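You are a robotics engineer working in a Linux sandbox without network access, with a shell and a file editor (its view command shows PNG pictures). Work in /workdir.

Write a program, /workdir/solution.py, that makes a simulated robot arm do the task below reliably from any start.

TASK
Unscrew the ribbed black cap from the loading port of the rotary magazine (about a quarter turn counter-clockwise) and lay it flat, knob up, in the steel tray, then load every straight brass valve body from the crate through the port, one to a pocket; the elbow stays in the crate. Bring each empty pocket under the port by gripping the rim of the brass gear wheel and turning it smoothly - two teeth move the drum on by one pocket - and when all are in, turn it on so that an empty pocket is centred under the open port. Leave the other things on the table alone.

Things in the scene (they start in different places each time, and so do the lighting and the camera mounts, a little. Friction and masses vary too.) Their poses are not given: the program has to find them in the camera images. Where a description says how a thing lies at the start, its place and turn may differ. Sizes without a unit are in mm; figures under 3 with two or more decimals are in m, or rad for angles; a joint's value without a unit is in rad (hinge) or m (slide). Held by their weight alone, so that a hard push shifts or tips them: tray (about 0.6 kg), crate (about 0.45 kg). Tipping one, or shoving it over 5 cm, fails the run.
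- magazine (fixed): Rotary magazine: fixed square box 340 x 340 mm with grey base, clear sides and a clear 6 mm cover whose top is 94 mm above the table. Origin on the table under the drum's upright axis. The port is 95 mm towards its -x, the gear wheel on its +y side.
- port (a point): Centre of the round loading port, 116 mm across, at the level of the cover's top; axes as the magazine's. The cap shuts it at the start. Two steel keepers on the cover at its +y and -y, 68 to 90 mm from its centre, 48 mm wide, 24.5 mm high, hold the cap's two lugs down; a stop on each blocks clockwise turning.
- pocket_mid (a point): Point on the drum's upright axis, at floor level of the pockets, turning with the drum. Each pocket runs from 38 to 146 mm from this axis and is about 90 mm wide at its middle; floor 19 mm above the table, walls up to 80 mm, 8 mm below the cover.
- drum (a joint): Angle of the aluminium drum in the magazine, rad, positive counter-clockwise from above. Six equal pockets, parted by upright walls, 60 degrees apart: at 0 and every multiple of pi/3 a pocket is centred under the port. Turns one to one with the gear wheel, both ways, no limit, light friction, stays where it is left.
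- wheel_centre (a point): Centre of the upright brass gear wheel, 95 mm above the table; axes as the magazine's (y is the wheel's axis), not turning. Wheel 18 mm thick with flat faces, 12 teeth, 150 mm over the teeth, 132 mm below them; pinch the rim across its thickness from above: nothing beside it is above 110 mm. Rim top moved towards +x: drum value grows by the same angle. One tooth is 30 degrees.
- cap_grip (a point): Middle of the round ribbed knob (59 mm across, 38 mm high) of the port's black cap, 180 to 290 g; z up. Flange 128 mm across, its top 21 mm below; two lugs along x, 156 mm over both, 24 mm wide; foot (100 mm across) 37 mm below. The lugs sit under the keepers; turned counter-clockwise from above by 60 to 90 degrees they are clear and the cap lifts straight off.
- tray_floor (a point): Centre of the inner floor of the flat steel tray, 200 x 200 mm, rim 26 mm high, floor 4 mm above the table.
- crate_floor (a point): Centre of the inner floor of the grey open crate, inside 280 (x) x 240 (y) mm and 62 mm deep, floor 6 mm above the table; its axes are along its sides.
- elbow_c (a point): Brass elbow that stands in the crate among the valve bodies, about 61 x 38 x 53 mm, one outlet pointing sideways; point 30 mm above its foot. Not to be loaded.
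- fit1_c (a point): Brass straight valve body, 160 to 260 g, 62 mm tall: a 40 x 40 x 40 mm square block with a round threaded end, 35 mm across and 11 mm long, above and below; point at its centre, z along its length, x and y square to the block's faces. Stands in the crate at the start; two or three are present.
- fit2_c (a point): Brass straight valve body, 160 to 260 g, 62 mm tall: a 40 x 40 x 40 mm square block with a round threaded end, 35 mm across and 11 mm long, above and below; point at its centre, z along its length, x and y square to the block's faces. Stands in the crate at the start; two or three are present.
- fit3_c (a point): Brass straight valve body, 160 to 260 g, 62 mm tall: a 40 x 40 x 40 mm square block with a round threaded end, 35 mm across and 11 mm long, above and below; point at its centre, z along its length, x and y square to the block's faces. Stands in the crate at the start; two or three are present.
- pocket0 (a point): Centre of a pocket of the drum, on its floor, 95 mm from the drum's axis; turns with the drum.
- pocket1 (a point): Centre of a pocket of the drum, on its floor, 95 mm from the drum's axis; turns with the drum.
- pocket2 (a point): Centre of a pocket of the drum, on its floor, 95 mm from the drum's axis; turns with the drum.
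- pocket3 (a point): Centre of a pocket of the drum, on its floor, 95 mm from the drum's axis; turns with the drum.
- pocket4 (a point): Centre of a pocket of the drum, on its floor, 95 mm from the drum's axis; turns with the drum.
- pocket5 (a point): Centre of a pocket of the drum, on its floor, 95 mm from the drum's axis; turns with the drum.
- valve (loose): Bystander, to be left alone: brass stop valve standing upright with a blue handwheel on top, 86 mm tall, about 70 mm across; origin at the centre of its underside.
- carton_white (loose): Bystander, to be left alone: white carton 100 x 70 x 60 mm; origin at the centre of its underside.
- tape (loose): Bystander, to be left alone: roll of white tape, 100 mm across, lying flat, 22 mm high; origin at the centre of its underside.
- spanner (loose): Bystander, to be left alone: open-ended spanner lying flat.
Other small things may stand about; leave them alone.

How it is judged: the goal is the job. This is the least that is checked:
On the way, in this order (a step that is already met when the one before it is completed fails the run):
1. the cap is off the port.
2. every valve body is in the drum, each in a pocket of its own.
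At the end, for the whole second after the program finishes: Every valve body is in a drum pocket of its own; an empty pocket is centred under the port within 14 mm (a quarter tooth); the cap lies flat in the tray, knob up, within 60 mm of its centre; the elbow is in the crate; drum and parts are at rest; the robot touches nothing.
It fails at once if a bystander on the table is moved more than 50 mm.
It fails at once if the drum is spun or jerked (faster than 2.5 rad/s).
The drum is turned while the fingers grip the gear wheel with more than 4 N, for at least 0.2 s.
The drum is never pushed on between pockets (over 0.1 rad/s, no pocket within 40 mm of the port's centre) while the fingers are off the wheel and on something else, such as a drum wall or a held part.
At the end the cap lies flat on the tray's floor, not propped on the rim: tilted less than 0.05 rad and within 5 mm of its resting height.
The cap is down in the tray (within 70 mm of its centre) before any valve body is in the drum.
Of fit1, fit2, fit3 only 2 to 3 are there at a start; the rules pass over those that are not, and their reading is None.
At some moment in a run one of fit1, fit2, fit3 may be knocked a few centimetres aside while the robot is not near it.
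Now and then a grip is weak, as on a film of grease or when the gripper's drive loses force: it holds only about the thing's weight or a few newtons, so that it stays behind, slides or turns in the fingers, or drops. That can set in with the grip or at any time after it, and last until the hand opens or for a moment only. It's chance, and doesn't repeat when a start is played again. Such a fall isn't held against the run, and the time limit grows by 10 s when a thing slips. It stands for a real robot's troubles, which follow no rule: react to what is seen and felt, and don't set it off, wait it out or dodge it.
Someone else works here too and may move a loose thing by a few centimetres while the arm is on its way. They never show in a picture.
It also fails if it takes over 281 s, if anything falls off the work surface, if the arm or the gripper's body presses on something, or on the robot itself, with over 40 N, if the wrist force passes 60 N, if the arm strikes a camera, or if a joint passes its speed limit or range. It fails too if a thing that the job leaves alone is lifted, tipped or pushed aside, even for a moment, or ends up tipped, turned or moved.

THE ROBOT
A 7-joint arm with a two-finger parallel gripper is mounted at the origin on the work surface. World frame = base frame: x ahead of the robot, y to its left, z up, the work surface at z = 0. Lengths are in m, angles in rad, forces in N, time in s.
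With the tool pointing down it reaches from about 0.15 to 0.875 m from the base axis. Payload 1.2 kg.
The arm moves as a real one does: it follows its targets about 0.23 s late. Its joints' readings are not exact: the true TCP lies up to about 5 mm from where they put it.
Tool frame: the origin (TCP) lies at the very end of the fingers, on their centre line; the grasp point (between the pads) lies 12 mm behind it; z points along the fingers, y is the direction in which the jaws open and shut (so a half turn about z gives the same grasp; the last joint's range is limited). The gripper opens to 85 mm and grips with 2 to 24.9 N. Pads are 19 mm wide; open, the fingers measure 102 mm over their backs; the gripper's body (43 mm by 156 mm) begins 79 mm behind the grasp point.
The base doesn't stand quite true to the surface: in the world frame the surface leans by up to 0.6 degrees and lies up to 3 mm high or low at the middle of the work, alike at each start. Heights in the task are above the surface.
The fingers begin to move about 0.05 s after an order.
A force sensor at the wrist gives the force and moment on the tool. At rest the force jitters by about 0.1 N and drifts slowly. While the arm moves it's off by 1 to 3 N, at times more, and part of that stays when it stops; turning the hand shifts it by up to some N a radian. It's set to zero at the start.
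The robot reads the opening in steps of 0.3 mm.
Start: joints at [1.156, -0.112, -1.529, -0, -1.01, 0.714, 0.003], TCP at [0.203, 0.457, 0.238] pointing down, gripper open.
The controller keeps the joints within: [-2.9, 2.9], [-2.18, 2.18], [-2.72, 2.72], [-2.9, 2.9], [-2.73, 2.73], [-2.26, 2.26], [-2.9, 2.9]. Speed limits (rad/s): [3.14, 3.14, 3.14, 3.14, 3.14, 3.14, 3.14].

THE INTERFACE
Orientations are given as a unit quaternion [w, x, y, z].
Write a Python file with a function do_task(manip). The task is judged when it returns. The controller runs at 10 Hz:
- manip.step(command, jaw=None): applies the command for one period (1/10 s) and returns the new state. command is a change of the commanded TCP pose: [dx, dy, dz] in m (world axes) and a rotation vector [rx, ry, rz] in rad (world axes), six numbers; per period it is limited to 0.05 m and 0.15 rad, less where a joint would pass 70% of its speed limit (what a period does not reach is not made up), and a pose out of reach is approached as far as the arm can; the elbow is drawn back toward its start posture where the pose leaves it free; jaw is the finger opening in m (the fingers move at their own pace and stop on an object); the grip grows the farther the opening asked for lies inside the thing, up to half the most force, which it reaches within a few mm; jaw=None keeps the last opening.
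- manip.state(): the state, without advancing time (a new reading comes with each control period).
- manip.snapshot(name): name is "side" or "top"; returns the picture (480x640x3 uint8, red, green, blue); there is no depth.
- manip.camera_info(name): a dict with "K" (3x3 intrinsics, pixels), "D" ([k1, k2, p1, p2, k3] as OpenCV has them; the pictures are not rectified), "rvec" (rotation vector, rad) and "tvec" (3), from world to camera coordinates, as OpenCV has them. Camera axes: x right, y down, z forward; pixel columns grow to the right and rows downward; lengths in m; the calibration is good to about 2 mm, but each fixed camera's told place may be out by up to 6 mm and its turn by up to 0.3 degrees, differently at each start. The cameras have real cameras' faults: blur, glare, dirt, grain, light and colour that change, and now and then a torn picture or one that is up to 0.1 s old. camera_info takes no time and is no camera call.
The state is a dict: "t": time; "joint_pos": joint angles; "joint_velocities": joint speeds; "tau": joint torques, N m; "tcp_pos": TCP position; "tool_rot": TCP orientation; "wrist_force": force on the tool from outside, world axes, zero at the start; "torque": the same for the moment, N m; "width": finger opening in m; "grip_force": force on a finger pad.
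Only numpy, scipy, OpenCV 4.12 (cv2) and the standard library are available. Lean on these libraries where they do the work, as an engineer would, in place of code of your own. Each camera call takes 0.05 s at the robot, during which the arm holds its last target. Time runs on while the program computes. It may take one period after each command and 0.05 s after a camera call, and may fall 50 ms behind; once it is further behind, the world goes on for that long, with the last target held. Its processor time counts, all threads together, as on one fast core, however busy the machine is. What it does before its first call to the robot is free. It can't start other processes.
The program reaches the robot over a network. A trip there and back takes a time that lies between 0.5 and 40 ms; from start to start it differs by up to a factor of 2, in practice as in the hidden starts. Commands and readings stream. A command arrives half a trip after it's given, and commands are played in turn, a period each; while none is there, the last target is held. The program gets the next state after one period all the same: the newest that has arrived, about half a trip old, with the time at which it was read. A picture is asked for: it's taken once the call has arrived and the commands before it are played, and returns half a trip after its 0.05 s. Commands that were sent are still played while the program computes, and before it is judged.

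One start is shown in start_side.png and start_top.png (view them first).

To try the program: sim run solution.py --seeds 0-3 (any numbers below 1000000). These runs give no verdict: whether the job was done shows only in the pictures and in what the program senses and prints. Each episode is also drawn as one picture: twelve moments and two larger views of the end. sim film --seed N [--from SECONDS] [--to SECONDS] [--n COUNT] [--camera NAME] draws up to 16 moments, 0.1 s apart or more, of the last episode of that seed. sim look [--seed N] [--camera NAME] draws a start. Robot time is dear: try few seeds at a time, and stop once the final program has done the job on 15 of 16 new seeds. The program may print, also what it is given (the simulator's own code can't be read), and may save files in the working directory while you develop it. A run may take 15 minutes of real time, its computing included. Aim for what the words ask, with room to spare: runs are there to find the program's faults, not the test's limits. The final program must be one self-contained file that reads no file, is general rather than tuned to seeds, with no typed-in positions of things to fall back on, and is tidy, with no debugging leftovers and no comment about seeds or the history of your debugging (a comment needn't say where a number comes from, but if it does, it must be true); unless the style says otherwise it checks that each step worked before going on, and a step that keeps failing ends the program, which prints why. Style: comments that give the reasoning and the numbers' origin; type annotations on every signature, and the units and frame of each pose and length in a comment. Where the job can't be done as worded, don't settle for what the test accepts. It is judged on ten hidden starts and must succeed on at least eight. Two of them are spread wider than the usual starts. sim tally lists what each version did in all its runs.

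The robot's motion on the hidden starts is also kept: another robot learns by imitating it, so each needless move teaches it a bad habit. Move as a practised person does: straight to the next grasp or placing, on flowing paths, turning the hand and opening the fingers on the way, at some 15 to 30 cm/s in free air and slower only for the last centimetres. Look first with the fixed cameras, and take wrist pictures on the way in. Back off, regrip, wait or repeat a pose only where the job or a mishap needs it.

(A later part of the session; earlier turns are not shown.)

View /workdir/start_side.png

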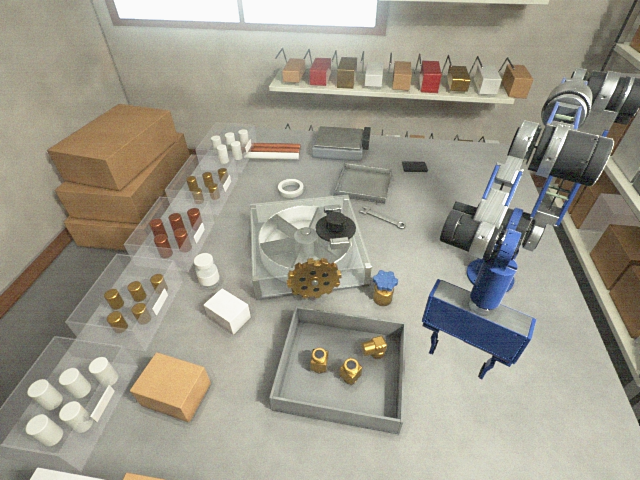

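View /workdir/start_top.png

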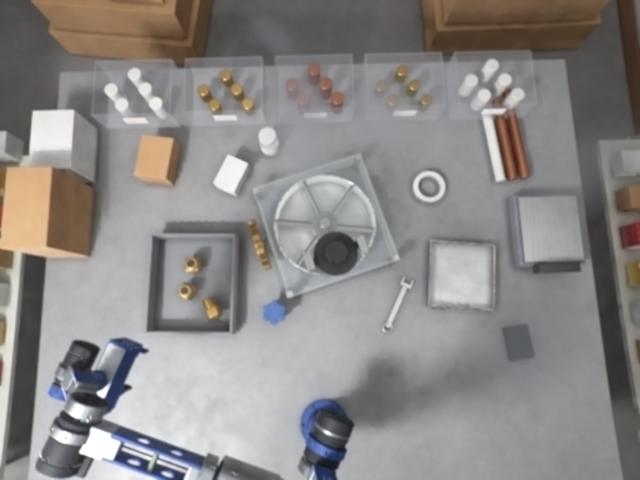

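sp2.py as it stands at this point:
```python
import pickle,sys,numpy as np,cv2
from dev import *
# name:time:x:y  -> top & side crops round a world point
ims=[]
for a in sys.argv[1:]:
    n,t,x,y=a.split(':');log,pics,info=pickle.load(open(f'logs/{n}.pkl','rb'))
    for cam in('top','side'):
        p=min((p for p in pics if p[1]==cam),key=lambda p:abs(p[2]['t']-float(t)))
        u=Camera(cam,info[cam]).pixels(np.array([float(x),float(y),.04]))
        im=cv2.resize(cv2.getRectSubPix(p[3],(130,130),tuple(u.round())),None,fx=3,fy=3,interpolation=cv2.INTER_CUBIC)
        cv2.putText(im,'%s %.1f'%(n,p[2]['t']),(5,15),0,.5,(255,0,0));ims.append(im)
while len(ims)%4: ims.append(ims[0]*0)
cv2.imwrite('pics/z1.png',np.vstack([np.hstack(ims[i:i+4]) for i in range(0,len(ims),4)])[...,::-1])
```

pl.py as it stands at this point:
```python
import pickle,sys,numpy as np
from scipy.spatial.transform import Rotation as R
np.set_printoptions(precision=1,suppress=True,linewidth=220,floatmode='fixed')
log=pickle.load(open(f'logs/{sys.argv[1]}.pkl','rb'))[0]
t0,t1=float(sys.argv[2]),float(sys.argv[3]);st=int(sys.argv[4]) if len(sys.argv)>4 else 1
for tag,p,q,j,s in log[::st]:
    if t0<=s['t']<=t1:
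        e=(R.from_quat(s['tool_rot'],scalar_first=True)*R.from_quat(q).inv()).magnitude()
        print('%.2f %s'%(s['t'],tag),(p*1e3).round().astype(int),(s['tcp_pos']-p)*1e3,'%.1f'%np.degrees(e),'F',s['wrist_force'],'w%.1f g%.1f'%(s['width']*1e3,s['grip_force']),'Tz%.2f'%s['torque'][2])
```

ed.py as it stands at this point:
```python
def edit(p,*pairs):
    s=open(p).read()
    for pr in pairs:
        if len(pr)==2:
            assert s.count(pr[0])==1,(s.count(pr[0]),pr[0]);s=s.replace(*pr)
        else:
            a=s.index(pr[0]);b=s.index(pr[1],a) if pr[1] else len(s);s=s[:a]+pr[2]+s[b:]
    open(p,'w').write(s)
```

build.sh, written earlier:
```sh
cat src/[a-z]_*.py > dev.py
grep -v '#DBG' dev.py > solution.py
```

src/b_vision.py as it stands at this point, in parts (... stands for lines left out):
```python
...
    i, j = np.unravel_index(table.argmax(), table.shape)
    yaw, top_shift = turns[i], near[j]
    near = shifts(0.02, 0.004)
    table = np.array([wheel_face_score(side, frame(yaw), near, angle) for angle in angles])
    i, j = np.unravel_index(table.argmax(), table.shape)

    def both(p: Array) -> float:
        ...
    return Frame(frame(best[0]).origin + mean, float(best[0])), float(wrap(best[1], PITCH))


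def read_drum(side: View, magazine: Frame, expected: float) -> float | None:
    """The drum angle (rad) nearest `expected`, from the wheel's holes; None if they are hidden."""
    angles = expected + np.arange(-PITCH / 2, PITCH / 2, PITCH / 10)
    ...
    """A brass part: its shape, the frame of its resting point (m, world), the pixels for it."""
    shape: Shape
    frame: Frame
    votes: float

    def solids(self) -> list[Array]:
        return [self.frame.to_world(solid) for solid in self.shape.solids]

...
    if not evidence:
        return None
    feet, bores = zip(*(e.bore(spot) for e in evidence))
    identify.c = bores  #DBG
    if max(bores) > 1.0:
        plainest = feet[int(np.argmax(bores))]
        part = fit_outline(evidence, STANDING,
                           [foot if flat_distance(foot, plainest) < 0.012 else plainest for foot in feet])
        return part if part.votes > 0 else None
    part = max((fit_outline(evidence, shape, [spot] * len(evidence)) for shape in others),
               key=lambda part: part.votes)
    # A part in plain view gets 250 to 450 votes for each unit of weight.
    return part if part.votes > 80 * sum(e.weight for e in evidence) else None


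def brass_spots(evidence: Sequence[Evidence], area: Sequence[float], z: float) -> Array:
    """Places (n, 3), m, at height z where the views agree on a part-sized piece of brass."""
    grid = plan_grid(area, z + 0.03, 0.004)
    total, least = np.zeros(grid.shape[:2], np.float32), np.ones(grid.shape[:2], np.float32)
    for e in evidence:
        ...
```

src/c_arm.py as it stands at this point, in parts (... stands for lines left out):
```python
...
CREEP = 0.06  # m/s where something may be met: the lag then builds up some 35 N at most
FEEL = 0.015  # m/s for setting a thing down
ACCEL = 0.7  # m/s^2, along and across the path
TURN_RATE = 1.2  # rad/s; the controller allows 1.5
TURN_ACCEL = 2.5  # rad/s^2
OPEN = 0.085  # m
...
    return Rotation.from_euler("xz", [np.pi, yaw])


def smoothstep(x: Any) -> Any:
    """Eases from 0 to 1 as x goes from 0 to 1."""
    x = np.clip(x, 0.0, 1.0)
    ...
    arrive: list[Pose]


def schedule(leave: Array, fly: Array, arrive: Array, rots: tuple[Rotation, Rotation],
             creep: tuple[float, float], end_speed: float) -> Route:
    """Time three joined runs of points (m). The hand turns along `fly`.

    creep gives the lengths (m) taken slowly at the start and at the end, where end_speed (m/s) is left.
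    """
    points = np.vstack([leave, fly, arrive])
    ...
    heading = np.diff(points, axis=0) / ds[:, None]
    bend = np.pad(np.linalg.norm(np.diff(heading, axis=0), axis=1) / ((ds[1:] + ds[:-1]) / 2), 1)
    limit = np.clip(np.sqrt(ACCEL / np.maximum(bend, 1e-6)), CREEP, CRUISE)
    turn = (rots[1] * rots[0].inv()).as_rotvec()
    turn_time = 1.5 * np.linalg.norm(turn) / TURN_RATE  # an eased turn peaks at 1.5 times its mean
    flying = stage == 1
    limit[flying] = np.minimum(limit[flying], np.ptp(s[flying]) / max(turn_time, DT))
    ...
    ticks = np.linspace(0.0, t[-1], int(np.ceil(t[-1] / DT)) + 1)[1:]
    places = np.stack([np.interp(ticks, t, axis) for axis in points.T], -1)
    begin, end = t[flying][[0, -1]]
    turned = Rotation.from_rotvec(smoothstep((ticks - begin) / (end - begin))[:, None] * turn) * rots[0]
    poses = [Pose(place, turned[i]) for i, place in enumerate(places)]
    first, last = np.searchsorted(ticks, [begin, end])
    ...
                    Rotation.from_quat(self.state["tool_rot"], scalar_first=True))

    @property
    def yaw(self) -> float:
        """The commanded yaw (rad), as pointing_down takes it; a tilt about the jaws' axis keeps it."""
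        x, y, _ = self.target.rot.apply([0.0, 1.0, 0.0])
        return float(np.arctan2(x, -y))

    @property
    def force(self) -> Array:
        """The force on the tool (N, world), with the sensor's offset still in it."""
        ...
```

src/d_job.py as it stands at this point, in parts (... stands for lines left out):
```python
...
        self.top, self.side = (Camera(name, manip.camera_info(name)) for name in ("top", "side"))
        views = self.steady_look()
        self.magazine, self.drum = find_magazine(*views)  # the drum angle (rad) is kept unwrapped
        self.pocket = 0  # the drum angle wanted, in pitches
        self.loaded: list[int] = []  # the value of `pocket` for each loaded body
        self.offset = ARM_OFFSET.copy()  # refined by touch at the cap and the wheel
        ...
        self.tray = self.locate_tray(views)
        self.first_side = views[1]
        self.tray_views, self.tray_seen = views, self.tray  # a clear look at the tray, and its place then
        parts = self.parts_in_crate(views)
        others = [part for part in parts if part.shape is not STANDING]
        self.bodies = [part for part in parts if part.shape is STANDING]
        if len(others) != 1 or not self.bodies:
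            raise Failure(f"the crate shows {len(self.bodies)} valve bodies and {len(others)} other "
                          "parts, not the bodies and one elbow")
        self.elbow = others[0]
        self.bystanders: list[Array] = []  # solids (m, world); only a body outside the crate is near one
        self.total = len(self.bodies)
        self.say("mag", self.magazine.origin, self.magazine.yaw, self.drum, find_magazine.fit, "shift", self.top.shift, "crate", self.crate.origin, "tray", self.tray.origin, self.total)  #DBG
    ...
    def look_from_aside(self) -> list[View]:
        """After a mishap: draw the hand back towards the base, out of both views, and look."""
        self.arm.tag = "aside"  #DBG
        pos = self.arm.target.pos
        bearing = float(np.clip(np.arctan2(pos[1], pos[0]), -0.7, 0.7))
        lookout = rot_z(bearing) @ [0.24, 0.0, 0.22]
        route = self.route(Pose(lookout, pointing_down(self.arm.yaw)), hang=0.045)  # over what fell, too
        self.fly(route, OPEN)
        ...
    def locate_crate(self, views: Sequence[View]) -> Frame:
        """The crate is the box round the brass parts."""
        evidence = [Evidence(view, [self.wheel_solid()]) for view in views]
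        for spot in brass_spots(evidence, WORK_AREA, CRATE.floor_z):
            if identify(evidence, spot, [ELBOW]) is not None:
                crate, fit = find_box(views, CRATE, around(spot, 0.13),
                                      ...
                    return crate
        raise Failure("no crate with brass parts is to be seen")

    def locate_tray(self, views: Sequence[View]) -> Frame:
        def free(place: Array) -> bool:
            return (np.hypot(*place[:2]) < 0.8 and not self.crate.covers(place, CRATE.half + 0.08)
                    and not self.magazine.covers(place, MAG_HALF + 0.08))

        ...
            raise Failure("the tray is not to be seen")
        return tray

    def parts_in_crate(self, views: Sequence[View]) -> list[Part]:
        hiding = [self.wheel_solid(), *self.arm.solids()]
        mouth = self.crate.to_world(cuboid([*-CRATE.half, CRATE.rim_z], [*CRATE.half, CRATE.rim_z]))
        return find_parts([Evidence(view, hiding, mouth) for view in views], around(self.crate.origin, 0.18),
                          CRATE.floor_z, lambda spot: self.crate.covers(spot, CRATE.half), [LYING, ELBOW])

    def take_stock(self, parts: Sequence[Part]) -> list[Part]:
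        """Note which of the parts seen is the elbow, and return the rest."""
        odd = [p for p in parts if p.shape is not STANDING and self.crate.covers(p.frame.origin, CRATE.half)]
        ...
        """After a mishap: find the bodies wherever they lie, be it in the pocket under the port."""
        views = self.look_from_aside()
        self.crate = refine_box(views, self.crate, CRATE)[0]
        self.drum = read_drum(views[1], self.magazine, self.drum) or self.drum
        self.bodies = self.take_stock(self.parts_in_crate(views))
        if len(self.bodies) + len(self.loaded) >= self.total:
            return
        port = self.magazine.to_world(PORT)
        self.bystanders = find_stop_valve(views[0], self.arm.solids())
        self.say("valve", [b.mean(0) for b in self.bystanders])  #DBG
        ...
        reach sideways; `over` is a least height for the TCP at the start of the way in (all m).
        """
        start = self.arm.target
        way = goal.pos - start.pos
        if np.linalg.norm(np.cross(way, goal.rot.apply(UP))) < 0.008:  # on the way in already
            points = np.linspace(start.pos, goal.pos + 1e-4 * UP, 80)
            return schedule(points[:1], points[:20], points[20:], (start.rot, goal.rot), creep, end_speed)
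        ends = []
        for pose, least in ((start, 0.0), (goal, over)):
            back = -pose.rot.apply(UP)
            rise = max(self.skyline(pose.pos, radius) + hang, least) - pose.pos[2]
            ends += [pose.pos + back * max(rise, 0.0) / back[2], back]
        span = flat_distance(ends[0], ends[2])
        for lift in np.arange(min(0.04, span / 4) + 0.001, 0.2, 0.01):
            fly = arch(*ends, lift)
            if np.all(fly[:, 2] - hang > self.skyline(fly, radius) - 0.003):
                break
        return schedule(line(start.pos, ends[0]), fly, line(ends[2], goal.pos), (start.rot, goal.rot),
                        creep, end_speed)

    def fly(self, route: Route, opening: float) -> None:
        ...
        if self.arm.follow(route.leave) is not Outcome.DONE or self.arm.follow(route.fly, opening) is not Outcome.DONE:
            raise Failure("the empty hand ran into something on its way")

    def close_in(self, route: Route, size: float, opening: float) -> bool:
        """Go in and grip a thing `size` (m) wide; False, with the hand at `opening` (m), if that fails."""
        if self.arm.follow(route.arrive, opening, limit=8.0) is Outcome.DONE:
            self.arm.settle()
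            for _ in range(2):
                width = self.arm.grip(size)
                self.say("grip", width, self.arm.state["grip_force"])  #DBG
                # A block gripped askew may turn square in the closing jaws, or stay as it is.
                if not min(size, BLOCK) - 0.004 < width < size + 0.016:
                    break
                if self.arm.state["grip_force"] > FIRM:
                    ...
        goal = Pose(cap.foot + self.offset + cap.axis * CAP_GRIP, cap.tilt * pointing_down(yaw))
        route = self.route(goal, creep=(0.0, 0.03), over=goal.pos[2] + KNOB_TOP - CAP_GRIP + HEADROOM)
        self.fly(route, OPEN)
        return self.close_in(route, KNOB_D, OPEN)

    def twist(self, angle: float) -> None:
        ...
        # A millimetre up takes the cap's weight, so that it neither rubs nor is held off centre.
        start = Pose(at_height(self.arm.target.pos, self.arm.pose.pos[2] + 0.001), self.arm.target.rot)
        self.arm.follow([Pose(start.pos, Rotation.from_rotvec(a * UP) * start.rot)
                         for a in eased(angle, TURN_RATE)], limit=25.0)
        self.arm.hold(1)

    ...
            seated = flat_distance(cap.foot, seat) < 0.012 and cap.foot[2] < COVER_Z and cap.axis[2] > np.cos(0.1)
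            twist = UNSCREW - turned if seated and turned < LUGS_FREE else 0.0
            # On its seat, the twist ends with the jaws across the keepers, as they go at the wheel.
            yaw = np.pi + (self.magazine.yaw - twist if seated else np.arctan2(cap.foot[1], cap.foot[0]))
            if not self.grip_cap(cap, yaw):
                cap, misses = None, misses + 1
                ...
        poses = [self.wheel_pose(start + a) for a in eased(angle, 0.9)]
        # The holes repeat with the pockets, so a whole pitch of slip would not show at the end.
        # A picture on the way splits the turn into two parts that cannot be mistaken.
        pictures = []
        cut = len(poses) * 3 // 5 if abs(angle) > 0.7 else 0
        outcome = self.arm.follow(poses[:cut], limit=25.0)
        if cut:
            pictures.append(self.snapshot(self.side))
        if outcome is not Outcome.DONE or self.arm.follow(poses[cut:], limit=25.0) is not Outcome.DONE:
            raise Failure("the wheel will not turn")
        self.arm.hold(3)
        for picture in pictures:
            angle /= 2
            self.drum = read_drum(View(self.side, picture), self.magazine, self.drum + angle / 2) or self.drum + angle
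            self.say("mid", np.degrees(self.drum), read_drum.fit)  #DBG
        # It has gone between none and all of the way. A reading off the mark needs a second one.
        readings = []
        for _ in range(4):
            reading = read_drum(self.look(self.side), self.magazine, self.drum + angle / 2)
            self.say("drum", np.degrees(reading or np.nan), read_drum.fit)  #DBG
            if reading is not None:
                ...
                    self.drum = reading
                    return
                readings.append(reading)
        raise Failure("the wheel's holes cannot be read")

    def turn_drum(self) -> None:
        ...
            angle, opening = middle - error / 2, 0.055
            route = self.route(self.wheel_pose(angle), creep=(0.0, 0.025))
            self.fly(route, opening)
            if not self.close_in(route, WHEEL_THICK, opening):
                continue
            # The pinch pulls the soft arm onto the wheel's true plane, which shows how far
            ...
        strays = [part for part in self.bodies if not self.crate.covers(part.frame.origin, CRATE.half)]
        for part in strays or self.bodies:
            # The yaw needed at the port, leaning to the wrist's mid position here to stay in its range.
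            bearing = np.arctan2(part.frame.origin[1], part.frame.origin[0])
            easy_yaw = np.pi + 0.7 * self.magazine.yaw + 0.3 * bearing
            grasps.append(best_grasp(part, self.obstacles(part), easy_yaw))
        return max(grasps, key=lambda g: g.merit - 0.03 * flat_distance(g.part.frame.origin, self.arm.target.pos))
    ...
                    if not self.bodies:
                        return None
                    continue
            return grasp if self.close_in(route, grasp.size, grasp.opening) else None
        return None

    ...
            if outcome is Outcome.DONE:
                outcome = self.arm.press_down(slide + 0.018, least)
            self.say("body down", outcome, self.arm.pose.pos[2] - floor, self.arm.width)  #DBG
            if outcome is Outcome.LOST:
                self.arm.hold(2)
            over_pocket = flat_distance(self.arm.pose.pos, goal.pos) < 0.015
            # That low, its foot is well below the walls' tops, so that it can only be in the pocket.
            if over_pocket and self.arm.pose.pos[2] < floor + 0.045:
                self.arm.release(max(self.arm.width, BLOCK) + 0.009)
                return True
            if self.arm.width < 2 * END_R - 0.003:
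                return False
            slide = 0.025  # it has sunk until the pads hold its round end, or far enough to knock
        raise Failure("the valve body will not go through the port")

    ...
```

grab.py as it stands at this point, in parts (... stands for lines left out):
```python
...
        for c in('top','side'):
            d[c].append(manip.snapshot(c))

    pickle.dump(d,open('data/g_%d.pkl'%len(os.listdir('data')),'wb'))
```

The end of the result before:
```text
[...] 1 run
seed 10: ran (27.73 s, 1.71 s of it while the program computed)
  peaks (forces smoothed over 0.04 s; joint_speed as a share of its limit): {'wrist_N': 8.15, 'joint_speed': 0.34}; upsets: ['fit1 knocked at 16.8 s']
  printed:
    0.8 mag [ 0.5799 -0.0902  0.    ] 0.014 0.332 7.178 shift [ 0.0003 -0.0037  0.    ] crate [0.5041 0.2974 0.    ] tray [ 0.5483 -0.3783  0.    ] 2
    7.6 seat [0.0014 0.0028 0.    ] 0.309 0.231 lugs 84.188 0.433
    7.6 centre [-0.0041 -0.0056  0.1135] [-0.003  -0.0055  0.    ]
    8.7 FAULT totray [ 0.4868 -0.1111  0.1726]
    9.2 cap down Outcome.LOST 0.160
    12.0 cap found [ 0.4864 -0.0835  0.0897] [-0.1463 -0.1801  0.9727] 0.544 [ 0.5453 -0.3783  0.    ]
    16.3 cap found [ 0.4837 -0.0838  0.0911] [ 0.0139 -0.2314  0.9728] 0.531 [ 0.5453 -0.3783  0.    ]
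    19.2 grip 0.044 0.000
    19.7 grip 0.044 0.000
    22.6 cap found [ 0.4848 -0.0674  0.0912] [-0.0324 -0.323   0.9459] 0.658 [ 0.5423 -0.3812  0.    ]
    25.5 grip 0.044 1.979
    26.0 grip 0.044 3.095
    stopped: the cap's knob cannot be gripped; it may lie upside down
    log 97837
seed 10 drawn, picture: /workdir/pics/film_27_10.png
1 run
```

```bash
cd /workdir; python3 sp2.py 97837:11.5:.5:-.09 97837:15.8:.5:-.09 97837:22:.5:-.09 c9c5c:41.4:.52:-.1; python3 pl.py 97837 13.3 14.4 | cut -c1-100
```

View /workdir/pics/z1.png

```text
13.37 tocap [ 473 -102  159] [-27.6 -10.4  33.6] 2.1 F [-0.3  0.5 -0.0] w84.7 g0.0 Tz0.00
13.47 tocap [ 475 -100  147] [-13.5 -11.1  32.1] 1.1 F [ 1.4 -1.1  0.3] w84.7 g0.0 Tz-0.02
13.57 tocap [476 -98 141] [-8.4 -7.6 23.8] 0.6 F [ 0.8 -0.3 -0.3] w84.7 g0.0 Tz-0.00
13.67 tocap [477 -97 135] [-5.2 -4.5 17.8] 0.3 F [-2.4 -1.6  8.8] w84.7 g5.1 Tz0.14
13.77 tocap [ 470 -103  156] [ 6.6  6.2 -7.0] 0.3 F [ 0.3 -0.2  3.4] w84.7 g2.1 Tz0.01
13.87 tocap [ 470 -103  156] [ 4.1  4.5 -8.9] 0.2 F [0.5 0.6 1.1] w84.7 g0.6 Tz0.03
13.97 tocap [ 470 -103  156] [ 0.6  3.2 -8.4] 0.4 F [-0.1  0.1 -0.1] w84.7 g0.0 Tz-0.01
14.07 aside [ 470 -103  159] [ -0.9   2.4 -10.1] 0.5 F [-0.1  0.0 -0.2] w84.7 g0.0 Tz0.01
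14.17 aside [ 469 -105  168] [  0.0   2.5 -16.0] 0.4 F [ 0.2 -0.1 -0.5] w84.7 g0.0 Tz-0.00
14.27 aside [ 466 -108  183] [  2.0   3.8 -24.7] 0.3 F [ 0.1  0.5 -0.7] w84.7 g0.0 Tz-0.01
14.37 aside [ 459 -109  198] [  8.0   3.5 -30.0] 0.2 F [-0.3  0.3 -0.3] w84.7 g0.0 Tz0.00
```

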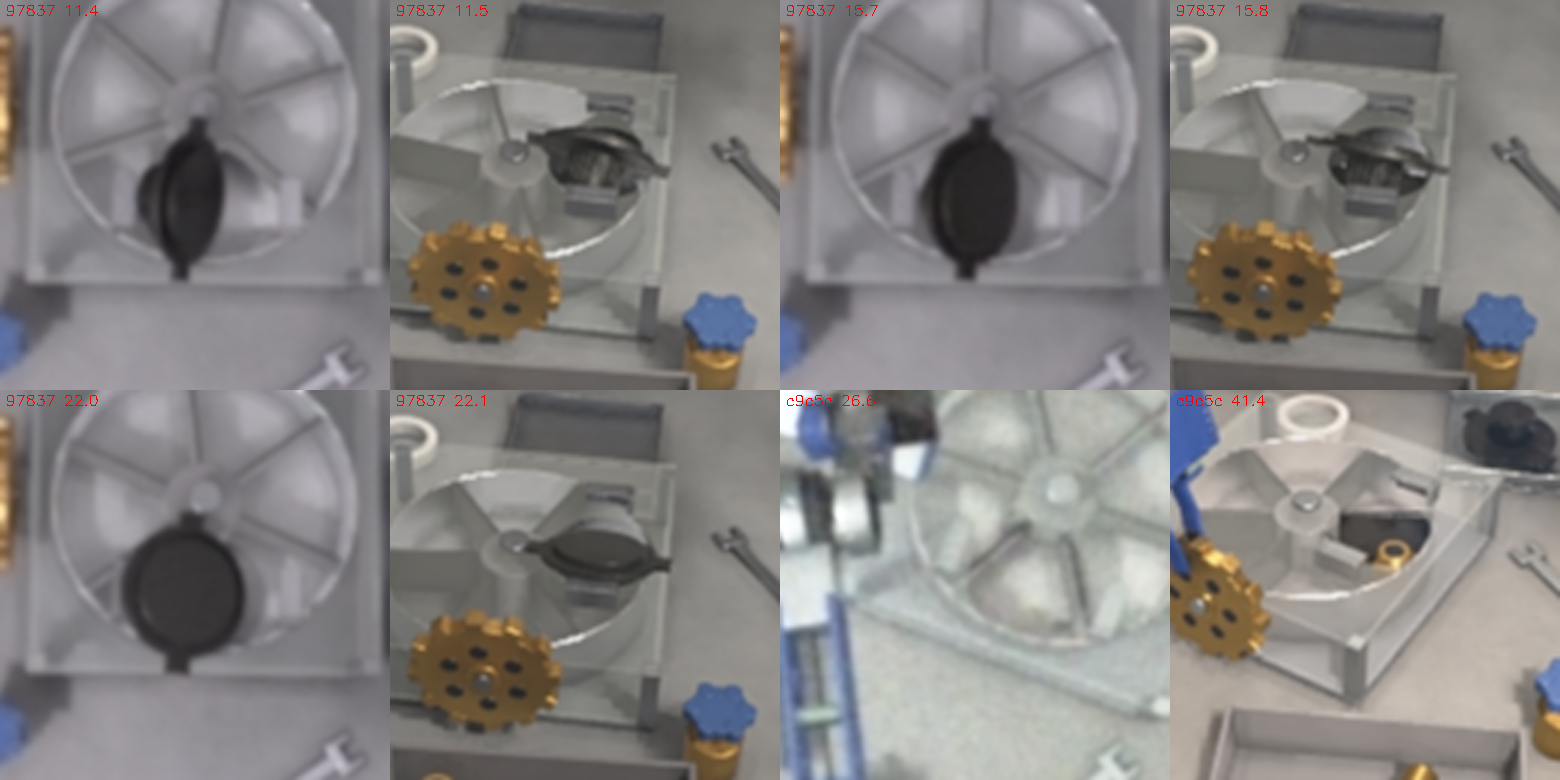

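```bash
cd /workdir; python3 - <<'E'
from ed import edit
edit('src/b_vision.py',
("    table = np.array([wheel_face_score(side, frame(yaw), near, angle) for angle in angles])","    table = np.array([wheel_face_score(side, frame(yaw), near, angle)\n                      + drum_wall_score(top, frame(yaw), top_shift, angle) / 2 for angle in angles])"),
("def read_drum","# ----",'''def read_drum(view: View, magazine: Frame, expected: float) -> float | None:
    """The drum angle (rad) within half a pitch of `expected`, or None if it does not show.

    The side view goes by the wheel's holes, the top view by the drum's walls.
    """
    score = wheel_face_score if view.camera.name == "side" else drum_wall_score
    angles = expected + np.arange(-PITCH / 2, PITCH / 2, PITCH / 15)
    start = max(angles, key=lambda angle: score(view, magazine, np.zeros(3), angle))
    best, fit = climb(lambda p: score(view, magazine, np.append(p[1:], 0.0), p[0]),
                      [start, 0.0, 0.0], [0.03, 0.001, 0.001], 40)
    read_drum.fit = fit  #DBG
    return float(expected + wrap(best[0] - expected, PITCH)) if fit > 0.3 else None


'''),
("    votes: float\n","    votes: float\n    bore: float = 0.0  # how plainly a bore faces up; over 1 for a standing body\n"),
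("    identify.c = bores  #DBG\n","",""),
) if 0 else None
edit('src/b_vision.py',
("    table = np.array([wheel_face_score(side, frame(yaw), near, angle) for angle in angles])","    table = np.array([wheel_face_score(side, frame(yaw), near, angle)\n                      + drum_wall_score(top, frame(yaw), top_shift, angle) / 2 for angle in angles])"),
("def read_drum","# ----",'''def read_drum(view: View, magazine: Frame, expected: float) -> float | None:
    """The drum angle (rad) within half a pitch of `expected`, or None if it does not show.

    The side view goes by the wheel's holes, the top view by the drum's walls.
    """
    score = wheel_face_score if view.camera.name == "side" else drum_wall_score
    angles = expected + np.arange(-PITCH / 2, PITCH / 2, PITCH / 15)
    start = max(angles, key=lambda angle: score(view, magazine, np.zeros(3), angle))
    best, fit = climb(lambda p: score(view, magazine, np.append(p[1:], 0.0), p[0]),
                      [start, 0.0, 0.0], [0.03, 0.001, 0.001], 40)
    read_drum.fit = fit  #DBG
    return float(expected + wrap(best[0] - expected, PITCH)) if fit > 0.25 else None


'''),
("    votes: float\n","    votes: float\n    bore: float = 0.0  # how plainly a bore faces up; over 1 for a standing body\n"),
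("    identify.c = bores  #DBG\n","def brass_spots",'''    if max(bores) > 1.0:
        plainest = feet[int(np.argmax(bores))]
        part = fit_outline(evidence, STANDING,
                           [foot if flat_distance(foot, plainest) < 0.012 else plainest for foot in feet])
    else:
        part = max((fit_outline(evidence, shape, [spot] * len(evidence)) for shape in others),
                   key=lambda fit: fit.votes)
    part.bore = max(bores)
    # A part in plain view gets 200 to 450 votes for each unit of weight; a bore is proof in itself.
    enough = (20 if part.bore > 1.0 else 80) * sum(e.weight for e in evidence)
    return part if part.votes > enough else None


'''))
edit('src/c_arm.py',
("TURN_RATE = 1.2  # rad/s; the controller allows 1.5","TURN_RATE = 1.35  # rad/s; the controller allows 1.5"),
("arrive: Array, rots: tuple[Rotation, Rotation],\n","arrive: Array, rot: Rotation, turn: Array,\n"),
('The hand turns along `fly`.','Along `fly` the hand turns from rot by `turn`.'),
("    creep gives the lengths","    turn is a rotation vector (rad, world). creep gives the lengths"),
("    turn = (rots[1] * rots[0].inv()).as_rotvec()\n",""),("* turn) * rots[0]","* turn) * rot"),
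("def smoothstep",'''def yaw_of(rot: Rotation) -> float:
    """The yaw (rad) as pointing_down takes it; a tilt about the jaws' axis does not alter it."""
    x, y, _ = rot.apply([0.0, 1.0, 0.0])
    return float(np.arctan2(x, -y))


def bearing(point: Array) -> float:
    """The direction (rad) of point (m, world) from the robot's base."""
    return float(np.arctan2(point[1], point[0]))


def turn_between(start: Pose, goal: Pose) -> Array:
    """The rotation vector (rad, world) from start to goal that stays within the last joint's range."""
    turn = (goal.rot * start.rot.inv()).as_rotvec()
    # That joint is at mid range with the tool's x axis towards the base, and cannot pass the far side.
    joint = [wrap(yaw_of(pose.rot) - bearing(pose.pos) - np.pi) for pose in (start, goal)]
    if abs(joint[1] - joint[0] + bearing(goal.pos) - bearing(start.pos) - turn[2]) > np.pi:
        turn = turn * (1 - 2 * np.pi / np.linalg.norm(turn))
    return turn


def smoothstep'''),
("    @property\n    def yaw","    @property\n    def force",'''    @property
    def yaw(self) -> float:
        """The commanded yaw (rad)."""
        return yaw_of(self.target.rot)

'''))
edit('src/d_job.py',
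("points[20:], (start.rot, goal.rot), creep, end_speed)","points[20:], start.rot, turn, creep, end_speed)"),
("line(ends[2], goal.pos), (start.rot, goal.rot),\n                        creep, end_speed)","line(ends[2], goal.pos), start.rot, turn, creep, end_speed)"),
("        way = goal.pos - start.pos\n","        way, turn = goal.pos - start.pos, turn_between(start, goal)\n"),
("        span = flat_distance(ends[0], ends[2])\n        for lift in np.arange(min(0.04, span / 4) + 0.001, 0.2, 0.01):","        # A load is carried low, so that it has not far to fall.\n        roundness = min(0.015 if hang else 0.04, flat_distance(ends[0], ends[2]) / 4)\n        for lift in np.arange(roundness + 0.001, 0.2, 0.01):"),
("        pos = self.arm.target.pos\n        bearing = float(np.clip(np.arctan2(pos[1], pos[0]), -0.7, 0.7))\n        lookout = rot_z(bearing) @","        lookout = rot_z(np.clip(bearing(self.arm.target.pos), -0.7, 0.7)) @"),
("np.arctan2(cap.foot[1], cap.foot[0])","bearing(cap.foot)"),
("            bearing = np.arctan2(part.frame.origin[1], part.frame.origin[0])\n",""),("0.3 * bearing","0.3 * bearing(part.frame.origin)"),
("eased(angle, TURN_RATE)","eased(angle, 1.2)"),
("        parts = self.parts_in_crate(views)\n","        self.bystanders",'''        parts = self.parts_in_crate(views, [ELBOW])
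        if not 3 <= len(parts) <= 4:
            raise Failure(f"the crate shows {len(parts)} brass parts, not an elbow and two or three bodies")
        self.elbow = min(parts, key=lambda part: part.bore)
        # All the others stand at the start, even if glare hides a bore.
        self.bodies = [part if part.shape is STANDING else self.refit_standing(part, views)
                       for part in parts if part is not self.elbow]
'''),
("    def parts_in_crate","    def take_stock",'''    def crate_evidence(self, views: Sequence[View]) -> list[Evidence]:
        """The views as far as they look into the crate, past the wheel and the arm."""
        hiding = [self.wheel_solid(), *self.arm.solids()]
        mouth = self.crate.to_world(cuboid([*-CRATE.half, CRATE.rim_z], [*CRATE.half, CRATE.rim_z]))
        return [Evidence(view, hiding, mouth) for view in views]

    def parts_in_crate(self, views: Sequence[View], others: Sequence[Shape] = (LYING, ELBOW)) -> list[Part]:
        """The standing bodies, and the parts of the shapes `others`, on the crate's floor."""
        return find_parts(self.crate_evidence(views), around(self.crate.origin, 0.18), CRATE.floor_z,
                          lambda spot: self.crate.covers(spot, CRATE.half), others)

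    def refit_standing(self, part: Part, views: Sequence[View]) -> Part:
        middle = at_height(np.vstack(part.solids()).mean(0), CRATE.floor_z)
        return fit_outline(self.crate_evidence(views), STANDING, [middle] * len(views))

'''),
("        for spot in brass_spots(evidence, WORK_AREA","    def locate_tray",'''        tried: list[Array] = []
        crate, best = None, 0.65  # trial pictures gave 0.75 and more
        for spot in brass_spots(evidence, WORK_AREA, CRATE.floor_z):
            if all(flat_distance(spot, other) > 0.2 for other in tried) and identify(evidence, spot, [ELBOW]):
                tried.append(spot)
                box, fit = find_box(views, CRATE, around(spot, 0.13), np.arange(-np.pi / 2, np.pi / 2, 0.09),
                                    lambda _: True)
                self.say("cratefit", fit)  #DBG
                if fit > best and box.covers(spot, CRATE.half):
                    crate, best = box, fit
        if crate is None:
            raise Failure("no crate with brass parts is to be seen")
        return crate

'''),
("np.hypot(*place[:2]) < 0.8 and","np.hypot(*place[:2]) < 0.86 and"),
("                # A block gripped askew may turn square in the closing jaws, or stay as it is.\n                if not min(size, BLOCK) - 0.004 < width < size + 0.016:\n",
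 "                if not least - 0.004 < width < size + 0.016:\n"),
("size: float, opening: float) -> bool:\n        \"\"\"Go in and grip a thing `size` (m) wide; False, with the hand at `opening` (m), if that fails.\"\"\"",
 "least: float, size: float, opening: float) -> bool:\n        \"\"\"Go in and grip a thing from `least` to `size` wide; if that fails, go back to `opening` (all m).\"\"\""),
("self.arm.grip(size)","self.arm.grip(least)"),
("close_in(route, KNOB_D,","close_in(route, KNOB_D, KNOB_D,"),("close_in(route, WHEEL_THICK,","close_in(route, WHEEL_THICK, WHEEL_THICK,"),
("            return grasp if self.close_in(route, grasp.size,","            # A block gripped askew may turn square in the closing jaws, or stay as it is.\n            return grasp if self.close_in(route, BLOCK, grasp.size,"),
("            if outcome is Outcome.LOST:\n                self.arm.hold(2)\n            over_pocket","            if self.arm.width < 2",'''            over_pocket = flat_distance(self.arm.pose.pos, goal.pos) < 0.015
            # That low, its foot is well below the walls' tops, so that it can only be in the pocket.
            if over_pocket and self.arm.pose.pos[2] < floor + 0.04:
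                self.arm.release(max(self.arm.width, BLOCK) + 0.009)
                return True
            if outcome is Outcome.LOST:  # stop short, and feel whether the fingers close right through
                self.arm.follow([Pose(self.arm.target.pos + 0.03 * UP, self.arm.target.rot)] * 2)
'''),
("        for _ in range(4):\n            reading = read_drum(self.look(self.side), self.magazine","        for camera in (self.side, self.side, self.top, self.top):\n            reading = read_drum(self.look(camera), self.magazine"),
("the wheel's holes cannot be read","the drum's angle cannot be read"),
("        pictures = []\n        cut","        # It has gone",'''        cut = len(poses) * 3 // 5 if abs(angle) > 0.7 else 0
        outcome = self.arm.follow(poses[:cut], limit=25.0)
        midway = self.snapshot(self.gauge) if cut else None
        if outcome is not Outcome.DONE or self.arm.follow(poses[cut:], limit=25.0) is not Outcome.DONE:
            raise Failure("the wheel will not turn")
        self.arm.hold(3)
        if midway is not None:
            angle /= 2
            reading = read_drum(View(self.gauge, midway), self.magazine, self.drum + angle / 2)
            self.drum = self.drum + angle if reading is None else reading
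            self.say("mid", np.degrees(self.drum), read_drum.fit)  #DBG
'''),
("for camera in (self.side, self.side, self.top, self.top):","for camera in (self.gauge, self.gauge, self.top, self.side):"),
("        self.pocket = 0  #","        # The drum is read off the wheel's face, unless the side camera has that too nearly edge-on.\n        face_shows = wheel_face_score(views[1], self.magazine, np.zeros(3), self.drum) > 0.35\n        self.gauge = self.side if face_shows else self.top\n        self.pocket = 0  #"),
("        self.drum = read_drum(views[1], self.magazine, self.drum) or self.drum\n","        reading = read_drum(views[self.gauge is self.side], self.magazine, self.drum)\n        self.drum = self.drum if reading is None else reading\n"),
("        return self.close_in(route, KNOB_D, KNOB_D, OPEN)\n",'''        self.arm.moment = np.zeros(3)
        if self.close_in(route, KNOB_D, KNOB_D, OPEN):
            return True
        # If one fingertip came down on the knob, the knob is further that way than it seems.
        x, y, _ = goal.rot.as_matrix().T
        if abs(self.arm.moment @ x) > 0.15:
            self.offset = self.offset - 0.005 * y * np.sign(self.arm.moment @ x)
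        return False
'''),
)
E
sh build.sh; sed -i "s#'data/g_%d.pkl'%len(os.listdir('data'))#'data/h_%s.pkl'%os.urandom(3).hex()#; s/range(4)/range(3)/" grab.py; sim run grab.py --seeds 100-139 | grep -c ran
cat > t12.py <<'E'
from dev import *
import dev,pickle,glob,sys
from multiprocessing import Pool
def one(f):
    d=pickle.load(open(f,'rb'));out=[]
    class M:
        k=0
        def state(s): return d['state']
        def camera_info(s,c): return d[c+'_info']
        def snapshot(s,c): s.k+=1;return d[c][s.k%3]
    Job.say=lambda s,*a:out.append(a)
    try: j=Job(M())
    except Failure as e: return f+' FAIL '+str(e)+str(out),None
    g=j.glance_at_crate();v=[View(c,d[c.name][0]) for c in(j.top,j.side)]
    rs=read_drum(v[1],j.magazine,j.drum);fs=read_drum.fit;rt=read_drum(v[0],j.magazine,j.drum);ft=read_drum.fit
    gr=j.choose_grasp()
    s='%s mag %.2f,%.2f y%.2f f%.1f sh%.0f,%.0f dr %.1f/%.2f %.1f/%.2f %s crate %s tray %.2f,%.2f %.2f n%d g%d same%d elbow b%.2f v%d %s bodies %s room%.0f'%(f[5:-4],*j.magazine.origin[:2],j.magazine.yaw,find_magazine.fit,*j.top.shift[:2]*1e3,np.degrees((rs or np.nan)-j.drum),fs,np.degrees((rt or np.nan)-j.drum),ft,j.gauge.name[0],['%.2f'%a[1] for a in out if a[0]=='cratefit'],*j.tray.origin[:2],[a[1] for a in out if a[0]=='trayfit'][0],j.total,len(g),sum(p in j.bodies for p in g),j.elbow.bore,j.elbow.votes,'E' if j.elbow.shape is ELBOW else '?',' '.join('%.1f/%d'%(b.bore,b.votes) for b in j.bodies),gr.room*1e3)
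    im=cv2.resize(d['top'][0],None,fx=1,fy=1);c=j.top
    def dr(P,col): cv2.polylines(im,[cv2.convexHull(np.round(c.pixels(P)*16).astype(np.int32))],True,col,1,cv2.LINE_AA,4)
    for fr,h,z in((j.magazine,(.17,.17),.094),(j.crate,CRATE.half,.068),(j.tray,TRAY.half,.026)): dr(fr.to_world(cuboid([-h[0],-h[1],z],[*h,z])),(0,255,0))
    for b in j.bodies: dr(b.solids()[0],(255,0,0))
    return s,im[130:350,110:540]
with Pool(4) as p: r=p.map(one,sorted(glob.glob('data/*.pkl')))
for s,_ in r: print(s)
ims=[i for _,i in r if i is not None][16:]
while len(ims)%4: ims.append(ims[0]*0)
cv2.imwrite('pics/z1.png',np.vstack([np.hstack(ims[i:i+4]) for i in range(0,len(ims),4)])[...,::-1])
E
python3 t12.py
```

```text
40
g_0 mag 0.55,-0.11 y0.11 f7.5 sh-2,6 dr 0.6/0.79 -0.0/0.63 s crate ['0.88', '0.85'] tray 0.47,-0.43 0.68 n3 g3 same3 elbow b0.16 v349 E bodies 1.8/268 1.8/287 1.8/273 room29
g_1 mag 0.55,0.03 y-0.06 f7.0 sh4,-0 dr 0.1/0.84 0.1/0.65 s crate ['0.96', '0.54'] tray 0.41,-0.37 0.78 n3 g3 same3 elbow b0.11 v500 E bodies 2.1/321 2.1/361 1.9/334 room42
g_10 mag 0.58,-0.09 y0.02 f7.2 sh0,-4 dr -0.2/0.74 0.1/0.65 s crate ['0.94', '0.39'] tray 0.55,-0.38 0.62 n2 g2 same2 elbow b-0.23 v351 E bodies 1.9/297 2.1/306 room46
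g_11 mag 0.56,-0.12 y0.20 f6.8 sh-7,2 dr -0.5/0.76 -0.1/0.51 s crate ['0.81'] tray 0.53,-0.42 0.60 n3 g3 same3 elbow b0.12 v296 E bodies 1.9/288 1.9/263 1.9/292 room34
g_12 mag 0.55,0.06 y0.34 f6.9 sh-0,1 dr -0.0/0.84 0.0/0.83 s crate ['0.93', '0.36'] tray 0.48,-0.31 0.84 n2 g2 same2 elbow b-0.16 v416 E bodies 2.1/365 2.1/357 room28
g_13 mag 0.55,-0.09 y-0.03 f7.2 sh4,2 dr 0.4/0.81 -0.3/0.64 s crate ['0.86', '0.45'] tray 0.51,-0.41 0.76 n3 g3 same3 elbow b0.02 v322 E bodies 2.1/330 2.2/299 2.2/316 room29
g_14 mag 0.61,-0.06 y0.09 f6.4 sh-2,4 dr 0.0/0.65 0.0/0.73 s crate ['1.03'] tray 0.40,-0.37 0.79 n3 g2 same2 elbow b0.68 v177 E bodies 1.7/270 1.7/220 1.6/97 room34
g_15 mag 0.59,-0.15 y-0.15 f6.3 sh2,0 dr -0.4/0.67 -0.4/0.72 s crate ['0.86'] tray 0.40,-0.45 0.80 n2 g2 same2 elbow b0.07 v306 E bodies 2.0/344 2.1/334 room24
g_2 mag 0.60,-0.05 y-0.07 f7.1 sh-0,-3 dr 0.2/0.76 -0.1/0.74 s crate ['1.09'] tray 0.42,-0.36 0.81 n3 g3 same3 elbow b0.56 v296 E bodies 2.4/341 2.5/349 2.5/349 room55
g_3 mag 0.62,-0.06 y0.44 f7.0 sh0,-1 dr -0.6/0.75 -0.1/0.66 s crate ['0.99', '0.46'] tray 0.56,-0.45 0.88 n2 g2 same2 elbow b0.13 v436 E bodies 2.0/320 1.8/340 room32
g_4 mag 0.54,-0.09 y0.12 f7.0 sh-3,-1 dr -0.2/0.70 -0.2/0.68 s crate ['0.93', '0.39'] tray 0.58,-0.44 0.70 n2 g2 same2 elbow b-0.19 v304 E bodies 2.1/341 2.0/336 room27
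g_5 mag 0.58,-0.07 y-0.51 f6.3 sh0,0 dr -0.5/0.49 0.2/0.74 s crate ['0.79', '0.35'] tray 0.41,-0.40 0.85 n2 g2 same2 elbow b-0.10 v388 E bodies 1.7/299 2.2/299 room33
g_6 mag 0.62,0.01 y0.21 f7.6 sh-2,-1 dr -0.7/0.86 0.2/0.81 s crate ['0.87', '0.45'] tray 0.49,-0.41 0.64 n2 g2 same2 elbow b0.20 v450 E bodies 1.9/316 2.0/337 room22
data/g_7.pkl FAIL the crate shows 5 brass parts, not an elbow and two or three bodies[('cratefit', 1.0681052207946777), ('trayfit', 0.6887004971504211)]
g_8 mag 0.56,-0.10 y0.30 f7.2 sh1,2 dr -0.5/0.69 0.1/0.79 s crate ['0.88'] tray 0.56,-0.42 0.65 n2 g2 same2 elbow b-0.22 v367 E bodies 2.2/320 2.2/303 room31
g_9 mag 0.60,-0.18 y-0.39 f6.6 sh3,-5 dr -0.0/0.63 0.3/0.55 s crate ['0.90'] tray 0.39,-0.46 0.70 n2 g2 same1 elbow b0.53 v255 E bodies 2.0/275 2.0/231 room51
h_008c45 mag 0.55,0.01 y-0.23 f6.4 sh1,8 dr 0.3/0.76 0.2/0.71 s crate ['1.05'] tray 0.43,-0.34 0.83 n2 g1 same1 elbow b-0.30 v105 E bodies 1.7/224 1.7/103 room30
h_0ea15a mag 0.60,-0.06 y0.43 f6.4 sh-2,3 dr -0.3/0.73 0.1/0.62 s crate ['0.99', '0.34'] tray 0.39,-0.36 0.71 n3 g3 same3 elbow b0.31 v416 E bodies 2.0/341 2.1/332 2.2/332 room43
h_2e32cb mag 0.58,-0.11 y-0.35 f7.0 sh0,2 dr -0.3/0.70 0.2/0.66 s crate ['0.87', '0.35'] tray 0.45,-0.47 0.70 n2 g2 same2 elbow b0.23 v402 E bodies 2.1/347 2.1/310 room36
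h_2ff25c mag 0.55,-0.06 y-0.19 f7.1 sh5,5 dr 0.4/0.77 0.2/0.79 s crate ['0.83', '0.47'] tray 0.53,-0.38 0.61 n3 g3 same3 elbow b0.51 v246 ? bodies 2.1/352 2.3/355 2.1/351 room33
h_370d0d mag 0.53,0.05 y0.16 f6.8 sh-0,-6 dr -0.3/0.63 0.1/0.82 s crate ['0.92'] tray 0.54,-0.36 0.74 n2 g2 same2 elbow b0.73 v403 E bodies 2.1/333 2.0/296 room33
data/h_3de55d.pkl FAIL the magazine with its cap and gear wheel is not to be seen[]
h_40af11 mag 0.59,-0.02 y-0.11 f7.0 sh3,-1 dr -0.2/0.83 0.2/0.65 s crate ['1.11'] tray 0.49,-0.33 0.63 n3 g3 same3 elbow b-0.34 v400 E bodies 2.2/297 2.2/333 2.1/355 room34
data/h_4711d5.pkl FAIL the magazine with its cap and gear wheel is not to be seen[]
h_50d7fa mag 0.55,0.03 y0.05 f6.4 sh1,8 dr -1.0/0.75 0.6/0.55 s crate ['1.06', '0.48'] tray 0.45,-0.39 0.84 n2 g2 same2 elbow b-0.06 v405 E bodies 2.2/377 2.3/378 room40
h_568a51 mag 0.60,-0.09 y0.39 f7.2 sh-4,-2 dr -0.1/0.85 0.0/0.66 s crate ['0.92', '0.45'] tray 0.46,-0.44 0.82 n3 g3 same3 elbow b-0.29 v94 E bodies 2.1/378 0.0/409 2.2/360 room39
data/h_56c7af.pkl FAIL the magazine with its cap and gear wheel is not to be seen[]
h_5b36d1 mag 0.54,0.03 y0.43 f7.7 sh-1,-5 dr -0.2/0.83 0.1/0.82 s crate ['0.87'] tray 0.56,-0.33 0.70 n2 g2 same2 elbow b0.21 v479 E bodies 2.1/339 2.3/315 room41
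h_5b72d8 mag 0.60,0.01 y0.32 f7.0 sh-2,2 dr 0.1/0.80 -0.2/0.80 s crate ['0.31', '0.87', '0.50'] tray 0.54,-0.33 0.63 n3 g2 same2 elbow b-0.45 v349 E bodies 1.8/120 1.6/218 1.9/138 room21
h_5ba68b mag 0.61,0.02 y-0.20 f6.4 sh-2,3 dr -0.9/0.63 0.3/0.67 s crate ['0.88', '0.43', '0.35'] tray 0.56,-0.42 0.87 n2 g2 same2 elbow b0.30 v401 E bodies 1.9/302 1.9/299 room36
h_641020 mag 0.51,-0.12 y0.13 f7.1 sh-6,-5 dr 0.1/0.74 -0.0/0.67 s crate ['1.00', '0.71'] tray 0.54,-0.45 0.63 n2 g2 same2 elbow b0.43 v319 E bodies 2.1/311 2.2/328 room26
h_6717f8 mag 0.53,-0.08 y-0.42 f6.0 sh-6,1 dr 0.3/0.63 0.4/0.78 s crate ['0.91', '0.37', '0.50'] tray 0.39,-0.38 0.65 n2 g2 same2 elbow b0.20 v366 E bodies 2.1/315 2.3/338 room53
h_692b8b mag 0.52,-0.07 y-0.12 f7.0 sh1,-1 dr -0.8/0.70 0.0/0.73 s crate ['0.92', '0.39'] tray 0.44,-0.42 0.88 n3 g3 same3 elbow b0.01 v335 E bodies 1.9/301 1.9/298 2.0/324 room40
h_721163 mag 0.58,-0.09 y-0.01 f7.4 sh-2,-4 dr 0.7/0.76 0.1/0.69 s crate ['0.96', '0.48'] tray 0.50,-0.47 0.79 n2 g2 same2 elbow b0.07 v321 E bodies 2.1/323 2.2/294 room26
h_799dda mag 0.62,-0.02 y0.01 f7.3 sh-1,4 dr -0.4/0.86 0.3/0.75 s crate ['0.88', '0.43'] tray 0.54,-0.40 0.78 n3 g3 same3 elbow b0.22 v435 E bodies 1.5/339 2.1/321 1.9/361 room32
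h_7a250f mag 0.54,0.04 y0.41 f7.2 sh-0,-1 dr -0.2/0.78 -0.1/0.66 s crate ['1.08'] tray 0.55,-0.40 0.73 n3 g3 same3 elbow b0.91 v368 E bodies 1.9/314 1.9/299 2.0/293 room30
h_7b5504 mag 0.59,-0.07 y0.49 f7.4 sh1,-6 dr -0.4/0.80 0.2/0.77 s crate ['1.01', '0.44'] tray 0.47,-0.44 0.79 n2 g2 same2 elbow b0.41 v379 E bodies 2.1/337 2.2/330 room36
h_8590ac mag 0.63,-0.05 y0.24 f6.8 sh-4,6 dr -0.8/0.74 0.7/0.72 s crate ['1.01'] tray 0.40,-0.45 0.79 n3 g3 same3 elbow b0.16 v391 E bodies 2.0/294 2.0/291 2.1/304 room32
h_866b66 mag 0.60,-0.06 y-0.14 f6.9 sh3,-1 dr 0.3/0.65 -0.1/0.68 s crate ['0.95', '0.45'] tray 0.45,-0.44 0.94 n2 g2 same2 elbow b0.19 v339 E bodies 2.1/314 2.1/327 room45
h_8ab01d mag 0.53,-0.02 y-0.16 f7.0 sh1,-0 dr -0.8/0.69 -0.0/0.59 s crate ['0.90', '0.39'] tray 0.46,-0.36 0.82 n2 g2 same2 elbow b-0.07 v369 E bodies 2.2/342 2.2/341 room28
h_963067 mag 0.51,-0.09 y0.24 f7.4 sh-3,5 dr -0.4/0.81 0.0/0.81 s crate ['0.91', '0.46'] tray 0.49,-0.45 0.81 n2 g2 same2 elbow b0.21 v334 E bodies 2.0/262 2.0/290 room34
data/h_9fdb16.pkl FAIL the crate shows 2 brass parts, not an elbow and two or three bodies[('cratefit', 0.9802712798118591), ('trayfit', 0.8674565553665161)]
h_a7e2f2 mag 0.56,-0.08 y0.20 f7.1 sh-0,-0 dr -0.9/0.78 0.1/0.68 s crate ['0.79', '0.35'] tray 0.57,-0.40 0.73 n3 g3 same3 elbow b0.19 v321 E bodies 2.0/290 2.0/296 2.1/303 room21
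h_b04e0b mag 0.52,-0.06 y0.12 f7.8 sh1,4 dr -0.1/0.77 -0.1/0.71 s crate ['0.90', '0.37'] tray 0.52,-0.37 0.54 n2 g2 same2 elbow b0.05 v327 E bodies 2.3/341 2.2/364 room31
h_b95298 mag 0.60,-0.03 y-0.04 f6.6 sh-10,8 dr -0.1/0.76 -0.0/0.77 s crate ['0.88', '0.90', '0.46'] tray 0.41,-0.33 0.81 n3 g3 same3 elbow b-0.08 v333 E bodies 1.6/272 1.7/314 1.8/307 room46
h_c6a6ae mag 0.56,-0.14 y-0.33 f6.8 sh-1,-1 dr 0.2/0.59 -0.2/0.62 s crate ['0.99', '0.40', '0.40'] tray 0.42,-0.44 0.81 n2 g2 same2 elbow b-0.18 v325 E bodies 1.9/270 2.0/274 room35
h_c94824 mag 0.56,0.03 y-0.14 f6.1 sh6,6 dr -0.2/0.49 0.2/0.74 s crate ['1.06', '0.63'] tray 0.39,-0.29 0.69 n3 g3 same3 elbow b-0.12 v270 E bodies 1.7/294 1.7/261 1.5/252 room32
h_d33b72 mag 0.54,-0.10 y-0.01 f7.1 sh-1,-3 dr 0.2/0.81 -0.1/0.69 s crate ['1.02'] tray 0.55,-0.46 0.81 n2 g2 same2 elbow b-0.16 v319 E bodies 2.1/278 2.0/278 room43
h_e875ce mag 0.55,-0.05 y-0.16 f6.8 sh-0,2 dr -0.1/0.78 0.4/0.55 s crate ['1.18', '0.54'] tray 0.38,-0.43 0.86 n2 g2 same2 elbow b-0.19 v443 E bodies 2.2/330 2.0/323 room41
h_edf0f1 mag 0.55,-0.00 y-0.09 f7.0 sh-2,4 dr -0.6/0.73 0.1/0.73 s crate ['0.96', '0.43'] tray 0.60,-0.36 0.51 n3 g3 same3 elbow b0.39 v294 E bodies 2.0/316 1.9/304 1.5/223 room30
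h_f1ad3c mag 0.57,0.02 y0.05 f7.0 sh1,-0 dr -0.3/0.75 0.3/0.71 s crate ['0.97', '0.41'] tray 0.49,-0.32 0.82 n2 g2 same2 elbow b-0.02 v379 E bodies 2.0/285 2.0/275 room35
h_f6040e mag 0.60,-0.01 y-0.27 f6.4 sh0,5 dr -0.3/0.67 0.3/0.57 s crate ['0.88', '0.53'] tray 0.58,-0.42 0.90 n2 g2 same2 elbow b0.05 v366 E bodies 2.1/286 2.1/308 room39
h_f986c4 mag 0.58,0.02 y-0.22 f6.8 sh3,1 dr -0.6/0.65 -0.2/0.84 s crate ['0.94'] tray 0.41,-0.41 0.64 n3 g3 same3 elbow b-0.16 v405 E bodies 1.9/300 1.8/266 1.9/293 room37
h_f9b82f mag 0.52,-0.12 y0.38 f7.1 sh1,4 dr 0.2/0.74 -0.1/0.73 s crate ['0.93', '0.39'] tray 0.57,-0.43 0.68 n2 g2 same2 elbow b0.23 v399 E bodies 1.8/283 1.7/277 room26
h_fc8e22 mag 0.62,-0.03 y0.46 f7.1 sh-1,-1 dr -0.6/0.78 -0.3/0.65 s crate ['0.86', '0.45'] tray 0.39,-0.47 0.88 n2 g2 same2 elbow b0.17 v351 E bodies 2.0/292 2.1/273 room45
h_feb81b mag 0.61,-0.08 y-0.19 f6.5 sh1,5 dr -0.7/0.64 0.2/0.55 s crate ['0.87'] tray 0.42,-0.43 0.94 n2 g2 same2 elbow b0.40 v365 E bodies 2.2/257 2.0/276 room22
```

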